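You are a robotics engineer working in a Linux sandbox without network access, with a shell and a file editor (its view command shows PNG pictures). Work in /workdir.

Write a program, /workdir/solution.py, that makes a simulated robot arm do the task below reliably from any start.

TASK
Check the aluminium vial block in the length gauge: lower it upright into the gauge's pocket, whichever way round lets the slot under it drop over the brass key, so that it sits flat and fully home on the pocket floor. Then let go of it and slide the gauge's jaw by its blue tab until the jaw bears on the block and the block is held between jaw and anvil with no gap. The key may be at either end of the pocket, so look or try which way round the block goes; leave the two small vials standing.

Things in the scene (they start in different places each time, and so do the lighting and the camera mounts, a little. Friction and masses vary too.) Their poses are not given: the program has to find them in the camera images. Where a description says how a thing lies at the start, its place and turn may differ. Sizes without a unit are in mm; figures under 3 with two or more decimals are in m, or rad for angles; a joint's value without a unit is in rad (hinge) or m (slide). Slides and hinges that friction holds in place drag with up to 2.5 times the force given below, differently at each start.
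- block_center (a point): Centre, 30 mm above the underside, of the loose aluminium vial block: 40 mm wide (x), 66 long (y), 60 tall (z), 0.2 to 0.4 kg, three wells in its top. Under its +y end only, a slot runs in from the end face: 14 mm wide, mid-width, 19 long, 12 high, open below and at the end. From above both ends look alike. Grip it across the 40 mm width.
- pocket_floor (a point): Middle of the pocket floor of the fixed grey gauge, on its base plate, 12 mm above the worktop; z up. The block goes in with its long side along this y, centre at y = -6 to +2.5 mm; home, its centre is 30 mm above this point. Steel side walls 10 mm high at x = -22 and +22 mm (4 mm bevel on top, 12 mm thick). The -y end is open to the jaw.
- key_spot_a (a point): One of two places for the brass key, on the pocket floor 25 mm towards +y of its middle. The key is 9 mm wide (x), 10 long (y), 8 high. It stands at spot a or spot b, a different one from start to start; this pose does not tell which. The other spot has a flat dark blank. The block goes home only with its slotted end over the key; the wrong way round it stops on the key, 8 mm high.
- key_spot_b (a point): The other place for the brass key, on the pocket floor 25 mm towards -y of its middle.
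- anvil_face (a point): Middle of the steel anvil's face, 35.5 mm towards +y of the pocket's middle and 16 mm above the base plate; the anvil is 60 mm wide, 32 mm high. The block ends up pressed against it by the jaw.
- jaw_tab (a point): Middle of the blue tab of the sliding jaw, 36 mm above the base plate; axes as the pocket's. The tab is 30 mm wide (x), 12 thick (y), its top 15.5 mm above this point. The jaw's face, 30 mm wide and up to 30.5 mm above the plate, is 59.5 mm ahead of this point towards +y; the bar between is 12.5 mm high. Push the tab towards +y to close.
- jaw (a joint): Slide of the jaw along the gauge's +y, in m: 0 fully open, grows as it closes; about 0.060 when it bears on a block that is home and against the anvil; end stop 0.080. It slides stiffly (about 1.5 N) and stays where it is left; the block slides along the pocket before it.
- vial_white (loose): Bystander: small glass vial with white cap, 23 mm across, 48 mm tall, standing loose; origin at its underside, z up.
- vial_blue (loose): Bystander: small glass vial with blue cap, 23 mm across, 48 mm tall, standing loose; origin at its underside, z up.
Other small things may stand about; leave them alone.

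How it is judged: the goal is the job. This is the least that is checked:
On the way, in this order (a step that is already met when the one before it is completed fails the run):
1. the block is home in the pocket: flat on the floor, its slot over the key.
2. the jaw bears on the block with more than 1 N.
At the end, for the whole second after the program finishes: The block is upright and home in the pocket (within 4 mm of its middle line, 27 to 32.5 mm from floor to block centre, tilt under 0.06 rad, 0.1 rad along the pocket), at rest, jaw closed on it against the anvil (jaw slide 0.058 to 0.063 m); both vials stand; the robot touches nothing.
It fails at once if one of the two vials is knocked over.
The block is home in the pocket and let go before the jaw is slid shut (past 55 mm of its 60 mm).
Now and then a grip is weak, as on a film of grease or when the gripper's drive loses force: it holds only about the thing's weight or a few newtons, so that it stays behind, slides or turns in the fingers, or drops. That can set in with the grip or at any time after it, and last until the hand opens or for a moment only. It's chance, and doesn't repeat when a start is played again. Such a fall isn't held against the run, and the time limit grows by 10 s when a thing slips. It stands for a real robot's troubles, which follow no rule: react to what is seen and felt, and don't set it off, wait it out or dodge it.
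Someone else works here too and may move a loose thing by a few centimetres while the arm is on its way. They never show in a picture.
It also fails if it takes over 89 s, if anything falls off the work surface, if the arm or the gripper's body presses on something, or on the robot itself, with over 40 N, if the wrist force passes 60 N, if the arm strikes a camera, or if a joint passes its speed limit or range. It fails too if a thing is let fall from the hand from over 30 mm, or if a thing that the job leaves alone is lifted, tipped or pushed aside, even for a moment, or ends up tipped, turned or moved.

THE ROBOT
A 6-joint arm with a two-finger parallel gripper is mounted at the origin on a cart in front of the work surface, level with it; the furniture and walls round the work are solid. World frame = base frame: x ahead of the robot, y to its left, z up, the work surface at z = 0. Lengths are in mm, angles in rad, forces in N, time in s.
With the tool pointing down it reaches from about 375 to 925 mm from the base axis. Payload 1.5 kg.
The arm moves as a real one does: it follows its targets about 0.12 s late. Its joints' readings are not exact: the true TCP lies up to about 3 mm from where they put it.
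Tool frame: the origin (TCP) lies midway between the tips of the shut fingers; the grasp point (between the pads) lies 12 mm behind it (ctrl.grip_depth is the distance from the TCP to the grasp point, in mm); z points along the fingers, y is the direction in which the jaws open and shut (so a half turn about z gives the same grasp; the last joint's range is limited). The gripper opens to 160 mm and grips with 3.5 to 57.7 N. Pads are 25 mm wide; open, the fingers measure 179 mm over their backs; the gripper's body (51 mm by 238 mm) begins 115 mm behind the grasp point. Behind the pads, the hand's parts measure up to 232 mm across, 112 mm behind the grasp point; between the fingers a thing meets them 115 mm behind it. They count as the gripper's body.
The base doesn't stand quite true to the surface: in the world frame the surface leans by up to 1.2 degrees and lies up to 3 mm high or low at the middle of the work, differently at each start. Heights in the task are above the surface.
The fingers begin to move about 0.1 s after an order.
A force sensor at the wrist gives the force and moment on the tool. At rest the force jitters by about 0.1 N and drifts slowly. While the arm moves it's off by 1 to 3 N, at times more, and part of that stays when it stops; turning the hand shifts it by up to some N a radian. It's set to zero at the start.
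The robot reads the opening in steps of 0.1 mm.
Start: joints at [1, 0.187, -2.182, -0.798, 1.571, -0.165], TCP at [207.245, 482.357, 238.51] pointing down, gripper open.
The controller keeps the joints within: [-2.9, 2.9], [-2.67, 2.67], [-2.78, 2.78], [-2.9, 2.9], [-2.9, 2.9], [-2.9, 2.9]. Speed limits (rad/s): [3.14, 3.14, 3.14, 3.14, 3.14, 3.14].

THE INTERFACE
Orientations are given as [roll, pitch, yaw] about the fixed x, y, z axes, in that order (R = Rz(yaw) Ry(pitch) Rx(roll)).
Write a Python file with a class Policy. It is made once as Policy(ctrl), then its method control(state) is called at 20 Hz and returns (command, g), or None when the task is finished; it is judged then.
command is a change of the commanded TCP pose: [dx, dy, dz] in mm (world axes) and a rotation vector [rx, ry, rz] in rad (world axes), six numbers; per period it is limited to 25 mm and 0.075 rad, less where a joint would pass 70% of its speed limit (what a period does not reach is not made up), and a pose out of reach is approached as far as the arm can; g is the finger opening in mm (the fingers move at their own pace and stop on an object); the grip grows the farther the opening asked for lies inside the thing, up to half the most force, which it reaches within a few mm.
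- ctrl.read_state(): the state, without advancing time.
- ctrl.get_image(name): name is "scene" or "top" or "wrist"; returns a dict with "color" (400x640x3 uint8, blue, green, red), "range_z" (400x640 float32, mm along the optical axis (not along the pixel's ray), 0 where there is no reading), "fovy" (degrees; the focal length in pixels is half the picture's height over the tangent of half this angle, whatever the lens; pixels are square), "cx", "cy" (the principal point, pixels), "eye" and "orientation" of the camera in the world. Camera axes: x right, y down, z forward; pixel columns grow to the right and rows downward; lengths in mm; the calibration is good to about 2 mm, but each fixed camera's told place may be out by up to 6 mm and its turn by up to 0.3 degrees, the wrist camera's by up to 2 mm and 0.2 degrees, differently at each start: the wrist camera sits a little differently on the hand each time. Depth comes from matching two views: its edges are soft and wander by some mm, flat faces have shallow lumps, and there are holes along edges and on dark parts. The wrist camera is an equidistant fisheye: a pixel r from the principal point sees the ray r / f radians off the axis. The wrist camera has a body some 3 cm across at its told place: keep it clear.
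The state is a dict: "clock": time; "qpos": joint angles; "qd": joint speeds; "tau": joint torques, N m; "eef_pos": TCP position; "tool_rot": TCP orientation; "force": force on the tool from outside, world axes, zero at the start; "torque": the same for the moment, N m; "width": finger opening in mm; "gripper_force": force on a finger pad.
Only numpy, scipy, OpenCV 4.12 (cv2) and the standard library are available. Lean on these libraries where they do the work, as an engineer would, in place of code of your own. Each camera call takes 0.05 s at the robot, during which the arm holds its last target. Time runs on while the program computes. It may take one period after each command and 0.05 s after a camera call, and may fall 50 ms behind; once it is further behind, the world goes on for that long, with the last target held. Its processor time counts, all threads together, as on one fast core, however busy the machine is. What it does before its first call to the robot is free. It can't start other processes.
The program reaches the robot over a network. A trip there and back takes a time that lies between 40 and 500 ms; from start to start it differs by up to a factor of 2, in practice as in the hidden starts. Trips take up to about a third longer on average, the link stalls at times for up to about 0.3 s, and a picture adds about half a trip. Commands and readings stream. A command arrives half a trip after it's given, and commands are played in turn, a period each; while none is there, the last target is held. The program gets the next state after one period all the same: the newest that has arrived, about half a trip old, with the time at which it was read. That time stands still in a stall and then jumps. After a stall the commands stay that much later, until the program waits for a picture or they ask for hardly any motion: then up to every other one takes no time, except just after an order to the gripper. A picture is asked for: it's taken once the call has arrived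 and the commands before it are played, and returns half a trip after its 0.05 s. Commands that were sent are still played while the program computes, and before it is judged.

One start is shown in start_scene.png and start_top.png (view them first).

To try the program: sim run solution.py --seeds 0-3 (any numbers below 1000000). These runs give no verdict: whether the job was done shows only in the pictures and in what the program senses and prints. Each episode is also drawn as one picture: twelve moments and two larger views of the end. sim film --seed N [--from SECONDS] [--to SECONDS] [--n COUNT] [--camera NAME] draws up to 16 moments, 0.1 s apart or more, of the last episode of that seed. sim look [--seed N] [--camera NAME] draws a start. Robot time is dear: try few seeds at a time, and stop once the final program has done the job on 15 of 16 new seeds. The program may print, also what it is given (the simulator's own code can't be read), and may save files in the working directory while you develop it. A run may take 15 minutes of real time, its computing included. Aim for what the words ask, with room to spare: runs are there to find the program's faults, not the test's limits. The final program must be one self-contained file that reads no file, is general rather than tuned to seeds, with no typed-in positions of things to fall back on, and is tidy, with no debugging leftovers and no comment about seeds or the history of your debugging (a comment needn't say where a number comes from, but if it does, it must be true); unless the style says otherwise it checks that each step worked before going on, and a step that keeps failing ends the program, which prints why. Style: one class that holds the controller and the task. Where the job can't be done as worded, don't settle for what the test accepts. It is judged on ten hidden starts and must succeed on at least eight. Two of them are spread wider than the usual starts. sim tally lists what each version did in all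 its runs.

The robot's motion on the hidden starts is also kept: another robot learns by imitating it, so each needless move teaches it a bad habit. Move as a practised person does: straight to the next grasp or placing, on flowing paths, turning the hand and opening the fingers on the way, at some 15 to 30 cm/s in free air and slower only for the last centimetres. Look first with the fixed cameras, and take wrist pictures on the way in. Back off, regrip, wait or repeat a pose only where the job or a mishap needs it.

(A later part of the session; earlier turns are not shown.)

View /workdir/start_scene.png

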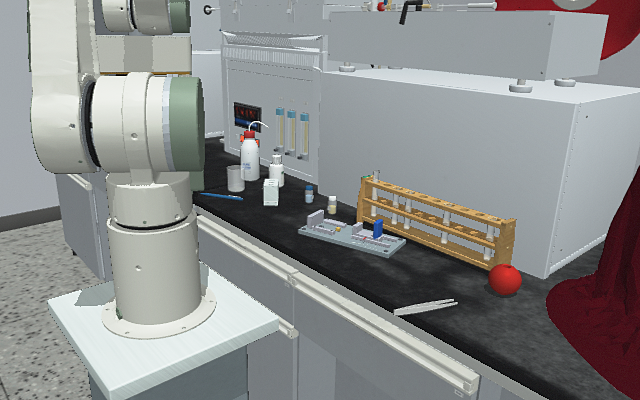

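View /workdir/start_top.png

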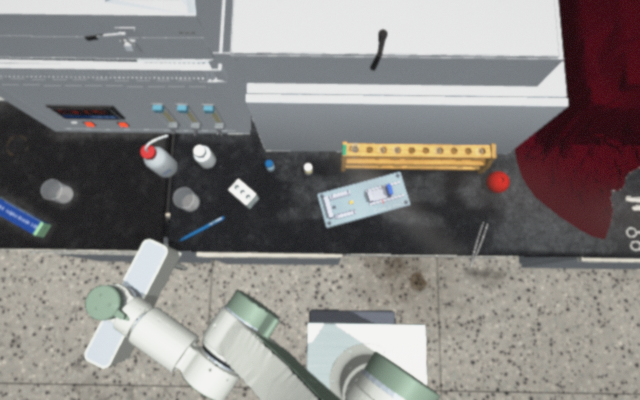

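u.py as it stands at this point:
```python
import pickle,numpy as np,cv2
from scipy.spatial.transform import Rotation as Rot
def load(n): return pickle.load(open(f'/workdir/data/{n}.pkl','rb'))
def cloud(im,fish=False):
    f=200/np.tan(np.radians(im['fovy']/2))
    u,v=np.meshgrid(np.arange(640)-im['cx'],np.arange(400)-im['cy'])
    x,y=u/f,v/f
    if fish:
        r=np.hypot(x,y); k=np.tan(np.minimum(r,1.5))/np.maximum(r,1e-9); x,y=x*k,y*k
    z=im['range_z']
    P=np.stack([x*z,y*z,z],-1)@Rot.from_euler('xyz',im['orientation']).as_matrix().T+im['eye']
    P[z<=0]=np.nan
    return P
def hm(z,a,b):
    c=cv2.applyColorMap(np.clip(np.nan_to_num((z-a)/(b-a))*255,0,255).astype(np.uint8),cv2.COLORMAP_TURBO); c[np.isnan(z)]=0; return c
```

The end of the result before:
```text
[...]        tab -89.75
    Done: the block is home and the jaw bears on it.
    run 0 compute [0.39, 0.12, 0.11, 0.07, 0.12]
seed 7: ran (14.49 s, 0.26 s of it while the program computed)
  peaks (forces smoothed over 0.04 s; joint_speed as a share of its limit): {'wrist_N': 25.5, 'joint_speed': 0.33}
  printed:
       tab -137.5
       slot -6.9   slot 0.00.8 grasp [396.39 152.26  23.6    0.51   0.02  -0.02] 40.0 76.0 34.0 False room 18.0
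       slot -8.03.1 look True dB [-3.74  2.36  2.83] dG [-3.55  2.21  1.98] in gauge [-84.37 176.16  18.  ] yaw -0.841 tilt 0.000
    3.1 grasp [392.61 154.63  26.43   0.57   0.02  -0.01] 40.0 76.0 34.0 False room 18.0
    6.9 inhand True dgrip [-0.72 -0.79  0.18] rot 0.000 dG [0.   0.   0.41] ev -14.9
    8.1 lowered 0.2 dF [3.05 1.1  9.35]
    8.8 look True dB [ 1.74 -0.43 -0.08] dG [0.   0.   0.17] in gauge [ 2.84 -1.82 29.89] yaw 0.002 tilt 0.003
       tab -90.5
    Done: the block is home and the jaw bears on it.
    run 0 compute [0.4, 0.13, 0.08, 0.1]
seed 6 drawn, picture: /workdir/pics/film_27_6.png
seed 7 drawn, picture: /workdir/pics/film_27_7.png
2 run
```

```bash
cd /workdir; sed -i "s|s.id=len(glob.glob('/workdir/data/run_\*'))|import os; s.id=int.from_bytes(os.urandom(2),'big')|" wrap.txt; cat > show.py <<'E'
from u import *
import sys
np.set_printoptions(precision=2,suppress=True,linewidth=200)
d=load('run_'+sys.argv[1]);a,b,k=[float(x) for x in sys.argv[2:5]]
for i,(st,p,g,t) in enumerate(d['log']):
    if a<=st['clock']<=b and i%k==0: print('%.2f'%st['clock'],p,st['eef_pos']-p[:3],'F',st['force'],'g',g,'%.1f %.1f'%(st['width'],st['gripper_force']))
W=[x['im']['color'] for x in d['ims'] if x['name']=='wrist'][1:]
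W+=[W[0]*0]*(len(W)%2)
cv2.imwrite('m.png',np.vstack([np.hstack(W[i:i+2]) for i in range(0,len(W),2)]))
E
python3 show.py 0 0 20 2
```

View /workdir/m.png

View /workdir/pics/film_27_7.png

```text
0.00 [208.29 481.54 237.97   1.16   0.     0.  ] [-2.04 -0.51 -0.7 ] F [0. 0. 0.] g 76.0 160.0 0.0
0.88 [213.81 477.18 235.08   1.15   0.     0.  ] [-7.55  3.88  2.23] F [0.25 0.08 0.03] g 76.0 160.0 0.0
0.95 [225.42 468.01 229.01   1.11   0.     0.  ] [-19.16  13.05   8.3 ] F [ 0.02 -0.   -0.01] g 76.0 160.0 0.0
0.95 [242.46 454.48 220.06   1.06   0.     0.  ] [-36.19  26.58  17.25] F [ 0.02 -0.   -0.01] g 76.0 160.0 0.0
0.95 [260.7  439.93 210.42   1.     0.     0.  ] [-54.44  41.13  26.88] F [ 0.02 -0.   -0.01] g 76.0 160.0 0.0
1.27 [278.91 425.35 200.77   0.95   0.     0.  ] [-65.34  51.19  34.02] F [ 0.12 -0.22 -0.16] g 76.0 111.3 0.0
1.38 [297.08 410.74 191.11   0.89   0.     0.  ] [-79.92  65.27  43.81] F [-1.82  1.21  1.49] g 76.0 91.0 0.0
1.48 [315.22 396.12 181.43   0.84   0.     0.01] [-85.55  69.65  46.54] F [-1.02  0.83  0.63] g 76.0 78.1 0.0
1.57 [333.34 381.48 171.75   0.78   0.     0.01] [-86.54  69.51  46.06] F [ 0.12 -0.53  1.14] g 76.0 76.3 0.0
1.67 [351.56 366.81 162.36   0.72   0.     0.01] [-87.86  70.69  46.5 ] F [-0.99  0.    0.15] g 76.0 76.0 0.0
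1.77 [369.97 352.07 153.51   0.67   0.     0.01] [-86.33  69.6   44.94] F [-0.53  0.46 -0.19] g 76.0 76.0 0.0
1.87 [388.65 337.27 145.44   0.61   0.     0.01] [-88.26  71.03  44.17] F [-0.41 -0.13  0.24] g 76.0 76.0 0.0
1.97 [407.74 322.37 138.71   0.55   0.     0.01] [-89.13  71.33  41.24] F [-0.36 -0.15 -0.68] g 76.0 76.0 0.0
2.08 [427.54 307.43 135.01   0.5    0.     0.01] [-89.26  70.4   34.47] F [-0.77  0.05 -0.2 ] g 76.0 76.0 0.0
2.17 [445.08 294.67 130.78   0.45   0.     0.01] [-88.55  68.44  29.32] F [ 0.06 -0.35 -0.75] g 76.0 76.0 0.0
2.27 [453.51 288.53 119.24   0.42   0.     0.01] [-78.97  59.47  31.77] F [ 0.53 -0.13  0.14] g 76.0 76.0 0.0
2.37 [454.74 287.64 110.74   0.42   0.     0.01] [-63.72  46.39  32.46] F [-0.69  0.37 -0.83] g 76.0 76.0 0.0
2.44 [454.68 287.76 108.59   0.42   0.     0.01] [-49.37  35.11  29.55] F [-0.35 -0.59 -0.19] g 76.0 76.0 0.0
3.05 [454.16 288.74 100.43   0.43   0.     0.01] [ 1.09 -1.35  9.11] F [ 0.21 -0.18  0.19] g 76.0 76.0 0.0
3.17 [453.4  290.15  83.93   0.44   0.01   0.02] [ 1.94 -2.39 26.15] F [ 0.24 -0.43  0.34] g 76.0 76.0 0.0
3.26 [453.33 290.27  68.52   0.44   0.01   0.02] [ 2.78 -1.61 41.11] F [ 0.26 -0.45  1.42] g 76.0 76.0 0.0
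3.34 [453.33 290.27  56.92   0.44   0.01   0.02] [ 3.21 -0.37 46.8 ] F [0.45 0.53 2.  ] g 76.0 76.0 0.0
3.47 [453.33 290.27  45.31   0.44   0.01   0.02] [ 1.26  0.31 37.59] F [0.65 0.08 0.05] g 76.0 76.0 0.0
3.56 [453.33 290.27  34.32   0.44   0.01   0.02] [-0.42 -0.23 33.94] F [ 0.01 -0.93 -1.13] g 76.0 76.0 0.0
3.67 [453.33 290.27  30.1    0.44   0.01   0.02] [ 0.22  0.05 25.63] F [-0.16 -0.39  0.01] g 76.0 76.0 0.0
3.73 [453.33 290.27  30.1    0.44   0.01   0.02] [-0.22 -0.09 17.9 ] F [ 0.4  -0.46 -0.3 ] g 30.0 76.0 0.0
3.87 [453.33 290.27  30.1    0.44   0.01   0.02] [-0.86 -0.42  3.87] F [ 0.3  -0.18 -1.24] g 30.0 76.0 0.0
3.97 [453.33 290.27  30.1    0.44   0.01   0.02] [-1.61 -0.69 -1.38] F [-0.03  0.04 -1.29] g 30.0 75.7 0.0
4.05 [453.33 290.27  30.1    0.44   0.01   0.02] [-0.21 -0.09 -0.4 ] F [ 0.43 -0.3   0.59] g 30.0 65.0 0.0
4.17 [453.33 290.27  30.1    0.44   0.01   0.02] [0.27 0.15 0.22] F [ 0.   -0.4   0.03] g 30.0 42.4 0.0
4.27 [453.36 289.8   34.41   0.44   0.01   0.02] [ 0.25  0.63 -4.04] F [ 0.49 -0.34 -1.27] g 30.0 39.9 28.8
4.36 [453.62 285.53  44.43   0.4    0.01   0.02] [ -0.01   4.9  -14.06] F [ 0.43 -0.2  -0.89] g 30.0 39.9 28.8
4.47 [454.19 276.14  56.09   0.32   0.01   0.02] [ -0.55  14.28 -25.55] F [ 0.3  -0.52 -0.86] g 30.0 40.0 5.1
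4.57 [454.96 263.49  67.28   0.21   0.01   0.02] [ -1.93  26.56 -33.53] F [ 0.44 -0.02 -1.36] g 30.0 40.0 4.7
4.67 [455.77 250.1   74.39   0.09   0.01   0.02] [ -2.79  37.04 -30.84] F [-0.2   0.59 -0.19] g 30.0 40.0 4.7
4.77 [456.6  236.4   78.77  -0.02   0.01   0.02] [ -2.33  42.4  -22.73] F [ 0.37  0.17 -0.1 ] g 30.0 40.0 4.7
4.84 [457.02 229.51  80.33  -0.08   0.01   0.02] [ -1.68  40.24 -15.19] F [0.74 0.02 0.36] g 60.0 35.1 0.0
4.97 [457.02 229.51  80.33  -0.08   0.01   0.02] [ 0.08 23.73 -4.08] F [ 0.51 -0.51  0.79] g 60.0 30.4 0.0
5.07 [457.02 229.51  80.33  -0.08   0.01   0.02] [0.7  9.81 0.46] F [ 0.26 -1.02  0.42] g 60.0 30.1 0.0
5.16 [457.02 229.51  80.33  -0.08   0.01   0.02] [1.25 1.42 2.25] F [ 0.79 -2.02  0.2 ] g 60.0 33.3 0.0
5.27 [457.09 230.16  80.26  -0.08   0.01   0.02] [ 0.84 -0.03  2.  ] F [ 0.21 -1.09 -0.1 ] g 76.0 52.0 0.0
5.68 [457.53 234.12  79.75  -0.04   0.01   0.02] [-0.61 -4.19  0.69] F [ 0.36 -0.82  0.3 ] g 76.0 60.0 0.0
5.78 [458.45 242.28  78.57   0.03   0.01   0.02] [ -1.52 -12.47   1.81] F [ 0.23 -0.79  0.28] g 76.0 60.0 0.0
5.88 [459.8  254.24  76.33   0.13   0.01   0.02] [ -3.07 -24.24   3.53] F [ 0.42 -1.4  -0.12] g 76.0 68.3 0.0
5.98 [460.93 264.32  73.39   0.22   0.01   0.02] [ -3.46 -30.3    5.94] F [ 0.1  -0.95  0.3 ] g 76.0 75.0 0.0
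6.08 [461.59 270.13  69.78   0.27   0.01   0.02] [ -2.95 -27.9    8.39] F [-0.21 -1.68  1.7 ] g 76.0 75.9 0.0
6.17 [461.67 270.89  62.51   0.28   0.01   0.02] [ -1.78 -17.98  13.71] F [ 0.07 -0.51 -0.15] g 76.0 75.9 0.0
6.28 [461.67 270.89  50.99   0.28   0.01   0.02] [-0.54 -6.95 22.07] F [0.32 0.15 1.26] g 76.0 76.0 0.0
6.38 [461.67 270.89  39.46   0.28   0.01   0.02] [-0.41 -1.66 29.83] F [-0.14  0.46  0.13] g 76.0 76.0 0.0
6.47 [461.67 270.89  31.22   0.28   0.01   0.02] [ 0.66  0.   32.36] F [ 0.44 -0.4   1.06] g 76.0 76.0 0.0
6.58 [461.67 270.89  30.17   0.28   0.01   0.02] [-0.24 -0.49 20.58] F [ 0.31 -0.73 -0.24] g 30.0 76.0 0.0
6.67 [461.67 270.89  30.17   0.28   0.01   0.02] [-0.83 -0.7   8.48] F [ 0.39 -0.56 -0.22] g 30.0 76.0 0.0
6.76 [461.67 270.89  30.17   0.28   0.01   0.02] [-1.79 -1.11  0.42] F [ 0.3  -0.39 -1.86] g 30.0 76.0 0.0
6.88 [461.67 270.89  30.17   0.28   0.01   0.02] [-0.98 -0.75 -1.34] F [ 0.35 -0.58 -0.11] g 30.0 70.4 0.0
6.98 [461.67 270.89  30.17   0.28   0.01   0.02] [ 0.27 -0.29 -0.11] F [ 0.33 -0.51 -0.02] g 30.0 50.7 0.0
7.08 [461.67 270.86  31.25   0.28   0.01   0.02] [ 0.28 -0.07 -0.92] F [ 0.24 -0.37 -0.92] g 30.0 39.9 28.8
7.17 [461.72 269.15  38.99   0.26   0.01   0.02] [ 0.19  1.65 -8.65] F [ 0.11 -0.81 -0.95] g 30.0 39.9 28.8
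7.28 [461.9  262.75  50.26   0.21   0.01   0.02] [ -0.06   8.13 -19.92] F [ 0.37 -0.67 -1.5 ] g 30.0 39.9 28.8
7.38 [462.22 251.72  62.54   0.11   0.01   0.02] [ -0.72  19.08 -31.23] F [ 0.61 -0.33 -2.94] g 30.0 39.9 28.8
7.48 [462.58 238.97  72.1    0.     0.01   0.02] [ -2.11  30.9  -34.58] F [ 0.21 -0.15 -3.63] g 30.0 39.9 28.8
7.58 [462.97 225.63  77.66  -0.11   0.01   0.02] [ -1.5   39.43 -29.14] F [ 0.14 -0.53 -2.53] g 30.0 39.9 28.8
7.68 [463.35 212.1   81.13  -0.23   0.01   0.02] [ -0.95  42.21 -18.73] F [ 0.64  0.1  -2.19] g 30.0 39.9 28.8
7.78 [463.74 198.51  83.31  -0.35   0.01   0.02] [ -0.27  44.44 -10.82] F [ 0.52 -0.32 -1.04] g 30.0 39.9 28.8
7.87 [464.13 184.89  84.61  -0.47   0.01   0.02] [-0.19 45.77 -5.95] F [ 0.1  -0.89 -0.76] g 30.0 39.9 28.8
7.97 [464.52 171.26  85.26  -0.59   0.01   0.02] [-0.52 44.56 -2.64] F [ 0.12 -1.12 -1.97] g 30.0 39.9 28.8
8.08 [464.91 157.63  85.4   -0.7    0.01   0.02] [-1.22 43.23 -0.85] F [ 0.06 -1.63 -2.73] g 30.0 39.9 28.8
8.18 [465.3  143.99  85.4   -0.82   0.01   0.02] [-1.14 43.24  0.55] F [ 0.31 -0.81 -1.81] g 30.0 39.9 28.8
8.28 [465.69 130.36  85.4   -0.94   0.01   0.02] [-1.1  43.23  1.25] F [-0.26 -0.94 -2.51] g 30.0 39.9 28.8
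8.38 [466.08 116.72  85.4   -1.06   0.01   0.02] [-1.07 43.22  1.44] F [-0.79 -1.56 -1.99] g 30.0 39.9 28.8
8.48 [466.47 103.08  85.4   -1.18   0.01   0.02] [-1.07 43.2   1.4 ] F [-0.09 -1.12 -1.77] g 30.0 39.9 28.8
8.57 [466.86  89.45  85.4   -1.3    0.01   0.02] [-1.06 44.33  1.4 ] F [-0.22 -0.93 -2.14] g 30.0 39.9 28.8
8.68 [467.25  75.81  85.4   -1.41   0.01   0.02] [-0.98 44.32  1.42] F [ 0.39 -1.51 -2.17] g 30.0 39.9 28.8
8.78 [467.61  63.2   85.4   -1.52   0.01   0.02] [-0.88 43.29  1.44] F [ 0.09 -1.41 -1.23] g 30.0 39.9 28.8
8.88 [467.85  54.66  85.4   -1.6    0.01   0.02] [-0.64 37.04  1.46] F [-0.65 -1.03 -2.1 ] g 30.0 39.9 28.8
8.97 [467.96  50.67  85.4   -1.63   0.01   0.02] [-0.38 29.66  1.47] F [ 0.3  -1.1  -2.14] g 30.0 39.9 28.8
9.07 [467.89  49.78  84.36  -1.64   0.01   0.02] [ 0.14 16.43  2.5 ] F [ 0.05 -2.15 -2.07] g 30.0 39.9 28.8
9.45 [467.55  49.65  75.92  -1.64   0.01   0.01] [ 1.17  0.66 10.96] F [-0.31 -1.46 -2.31] g 30.0 39.9 28.8
9.54 [467.54  49.65  61.38  -1.64   0.01   0.01] [ 0.89  0.65 24.96] F [-0.58 -1.51 -2.29] g 30.0 39.9 28.8
9.65 [467.54  49.65  53.49  -1.64   0.01   0.01] [ 2.09  0.62 31.23] F [-0.13 -1.05 -0.68] g 30.0 39.9 28.8
9.74 [467.54  49.65  50.97  -1.64   0.01   0.01] [ 2.34  0.4  25.46] F [-0.46 -1.83 -0.23] g 30.0 39.9 28.8
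9.81 [467.54  49.65  48.54  -1.64   0.01   0.01] [ 0.96  0.32 17.85] F [ 0.05 -1.46 -2.44] g 30.0 39.9 28.8
9.95 [467.54  49.65  46.11  -1.64   0.01   0.01] [-1.38  0.26  5.96] F [-0.9  -1.68 -3.88] g 30.0 39.9 28.8
10.05 [467.54  49.65  43.69  -1.64   0.01   0.01] [-0.07  0.25  6.73] F [-0.18 -0.98 -1.71] g 30.0 39.9 28.8
10.14 [467.54  49.65  41.26  -1.64   0.01   0.01] [0.55 0.16 7.96] F [-0.3  -1.3  -1.62] g 30.0 39.9 28.8
10.25 [467.54  49.65  39.91  -1.64   0.01   0.01] [0.42 0.16 6.91] F [-0.38 -1.38 -1.9 ] g 30.0 39.9 28.8
10.35 [467.54  49.65  39.11  -1.64   0.01   0.01] [0.01 0.04 4.98] F [-0.91 -1.26 -2.31] g 30.0 39.9 28.8
10.45 [467.51  49.66  41.65  -1.64   0.01   0.01] [0. 0. 0.] F [-1.04 -0.62  2.83] g 30.0 39.9 28.8
10.48 [467.51  49.66  41.65  -1.64   0.01   0.01] [ 0.72 -0.15 -0.  ] F [-1.13 -0.95  4.29] g 60.0 39.9 28.8
10.65 [467.51  49.66  41.65  -1.64   0.01   0.01] [ 1.94 -0.27 -0.04] F [-11.37  -0.81  27.51] g 60.0 39.9 28.9
10.74 [467.51  49.66  41.65  -1.64   0.01   0.01] [ 1.96 -0.28 -0.04] F [-13.98  -0.48  31.45] g 60.0 39.9 28.9
10.84 [467.51  49.66  41.65  -1.64   0.01   0.01] [ 1.5  -0.27  0.05] F [ 0.16 -1.52 -0.14] g 60.0 40.7 0.0
11.35 [467.5   49.52  45.96  -1.64   0.01   0.01] [ 0.42  0.03 -4.25] F [-0.44 -1.48  0.18] g 60.0 60.0 0.0
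11.44 [467.3   46.66  58.42  -1.64   0.01   0.01] [  0.43   2.91 -16.73] F [-0.62 -1.49  0.16] g 60.0 60.0 0.0
11.55 [466.59  36.26  66.41  -1.64   0.01   0.01] [  0.63  13.31 -24.37] F [-0.52 -1.52  0.06] g 60.0 60.0 0.0
11.65 [465.3   17.33  67.01  -1.64   0.01   0.01] [  0.63  32.1  -21.66] F [-0.56 -1.5  -1.48] g 60.0 60.0 0.0
11.74 [463.51  -9.01  68.18  -1.64   0.01   0.01] [  2.65  56.05 -12.29] F [-0.44 -0.2  -0.08] g 60.0 60.0 0.0
11.84 [461.65 -36.3   69.66  -1.64   0.01   0.01] [ 6.93 74.43 -2.39] F [ 0.75 -0.44  2.21] g 60.0 60.0 0.0
11.95 [459.79 -63.58  71.56  -1.64   0.01   0.01] [ 6.45 83.05 -3.23] F [-0.69 -1.   -0.26] g 0.0 60.0 0.0
12.05 [458.07 -88.74  74.27  -1.64   0.01   0.01] [ 5.43 83.02 -6.03] F [-1.05 -1.4  -0.07] g 0.0 60.0 0.0
12.15 [ 456.92 -105.67   76.61   -1.64    0.01    0.01] [ 4.61 72.5  -7.16] F [-0.24 -1.21  0.47] g 0.0 60.0 0.0
12.22 [ 456.34 -114.12   69.42   -1.64    0.01    0.01] [ 2.97 60.52  1.06] F [-0.5  -1.23  0.34] g 0.0 58.5 0.0
12.22 [ 456.27 -115.15   52.57   -1.64    0.01    0.01] [ 3.04 61.55 17.91] F [-0.5  -1.23  0.34] g 0.0 58.5 0.0
12.45 [ 456.48 -112.09   41.72   -1.64    0.01    0.01] [-0.26  8.58 34.7 ] F [-0.8  -4.6   0.58] g 0.0 18.1 0.0
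12.55 [ 456.9  -105.7    40.49   -1.64    0.01    0.01] [-0.45 -1.11 36.05] F [-0.29  0.48  0.8 ] g 0.0 2.8 0.0
12.65 [457.36 -98.87  40.53  -1.64   0.01   0.01] [  0.62 -14.5   30.2 ] F [-0.29 -2.38  2.47] g 0.0 0.5 0.0
12.75 [457.82 -92.03  40.57  -1.64   0.01   0.01] [ -1.   -22.52  13.74] F [-1.14 -2.33 -0.23] g 0.0 0.5 0.0
12.85 [458.28 -85.2   40.61  -1.64   0.01   0.01] [ -4.06 -26.27   0.02] F [-1.64 -2.18 -2.21] g 0.0 0.5 0.0
12.93 [458.73 -78.37  40.65  -1.64   0.01   0.01] [ -3.2  -28.45  -1.84] F [-0.5  -1.48 -0.41] g 0.0 0.5 0.0
13.05 [459.19 -71.53  40.69  -1.64   0.01   0.01] [ -2.53 -29.19  -0.52] F [-0.13 -5.8  -4.52] g 0.0 0.5 1.8
13.15 [459.65 -64.7   40.73  -1.64   0.01   0.01] [ -2.32 -28.33  -0.07] F [-0.84 -4.51 -3.8 ] g 0.0 0.5 1.8
13.25 [459.99 -59.55  40.76  -1.64   0.01   0.01] [ -2.1  -26.22   0.02] F [-1.82 -5.14 -4.37] g 0.0 0.5 1.8
13.35 [460.09 -58.05  40.77  -1.64   0.01   0.01] [ -1.63 -20.73   0.15] F [-2.29 -5.31 -3.47] g 0.0 0.5 1.8
13.44 [460.19 -56.56  40.77  -1.64   0.01   0.01] [ -1.23 -15.81   0.2 ] F [-2.68 -4.76 -3.43] g 0.0 0.5 1.8
13.54 [460.29 -55.06  40.78  -1.64   0.01   0.01] [ -0.76 -10.45   0.31] F [-2.79 -4.6  -3.26] g 0.0 0.5 1.8
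13.65 [460.39 -53.57  40.79  -1.64   0.01   0.01] [-0.44 -6.48  0.3 ] F [-2.86 -5.07 -2.58] g 0.0 0.5 2.0
13.74 [460.49 -52.07  40.8   -1.64   0.01   0.01] [-0.42 -6.37  0.27] F [-3.53 -5.21 -0.92] g 0.0 0.5 2.0
13.85 [460.59 -50.57  40.81  -1.64   0.01   0.01] [-0.41 -6.47  0.23] F [-4.33 -5.22  0.37] g 0.0 0.5 1.9
13.95 [460.69 -49.08  40.82  -1.64   0.01   0.01] [-0.53 -7.93  0.28] F [-4.28 -8.47 -1.13] g 0.0 0.5 3.5
14.05 [460.79 -47.58  40.83  -1.64   0.01   0.01] [-0.66 -9.48  0.35] F [ -3.68 -11.2   -2.57] g 0.0 0.5 4.9
14.15 [460.53 -51.53  41.52  -1.64   0.01   0.01] [-0.43 -5.58 -0.26] F [ -3.32 -13.85  -3.56] g 0.0 0.5 6.2
14.25 [459.98 -59.8   50.01  -1.64   0.01   0.01] [ 0.09  2.62 -8.68] F [ -2.96 -16.74  -5.03] g 0.0 0.5 7.6
14.35 [459.61 -65.28  69.4   -1.64   0.01   0.01] [  0.43   8.05 -27.99] F [ -2.44 -19.35  -6.15] g 70.0 0.5 8.9
14.43 [459.48 -67.18  89.53  -1.64   0.01   0.01] [  0.53   9.91 -48.07] F [ -2.26 -20.85  -7.21] g 70.0 0.5 9.8
14.55 [459.46 -67.51 101.66  -1.64   0.01   0.01] [  0.44  10.4  -60.08] F [  3.26 -15.04 -13.83] g 70.0 0.5 6.7
14.59 [459.46 -67.53 105.71  -1.64   0.01   0.01] [ -0.11  10.6  -62.81] F [ 1.55 -8.82 -8.81] g 70.0 0.5 3.7
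14.59 [459.46 -67.53 105.71  -1.64   0.01   0.01] [ -0.11  10.6  -62.81] F [ 1.55 -8.82 -8.81] g 70.0 0.5 3.7
14.85 [459.46 -67.53 105.71  -1.64   0.01   0.01] [  1.62   3.32 -16.65] F [-1.31 -1.79  0.98] g 70.0 24.1 0.0
14.95 [459.46 -67.53 105.71  -1.64   0.01   0.01] [ 4.07  2.29 -5.72] F [ 0.42 -1.51  2.81] g 70.0 44.1 0.0
15.05 [459.46 -67.53 105.71  -1.64   0.01   0.01] [-1.48  2.67 -5.87] F [-1.81 -1.44 -1.52] g 70.0 63.6 0.0
```

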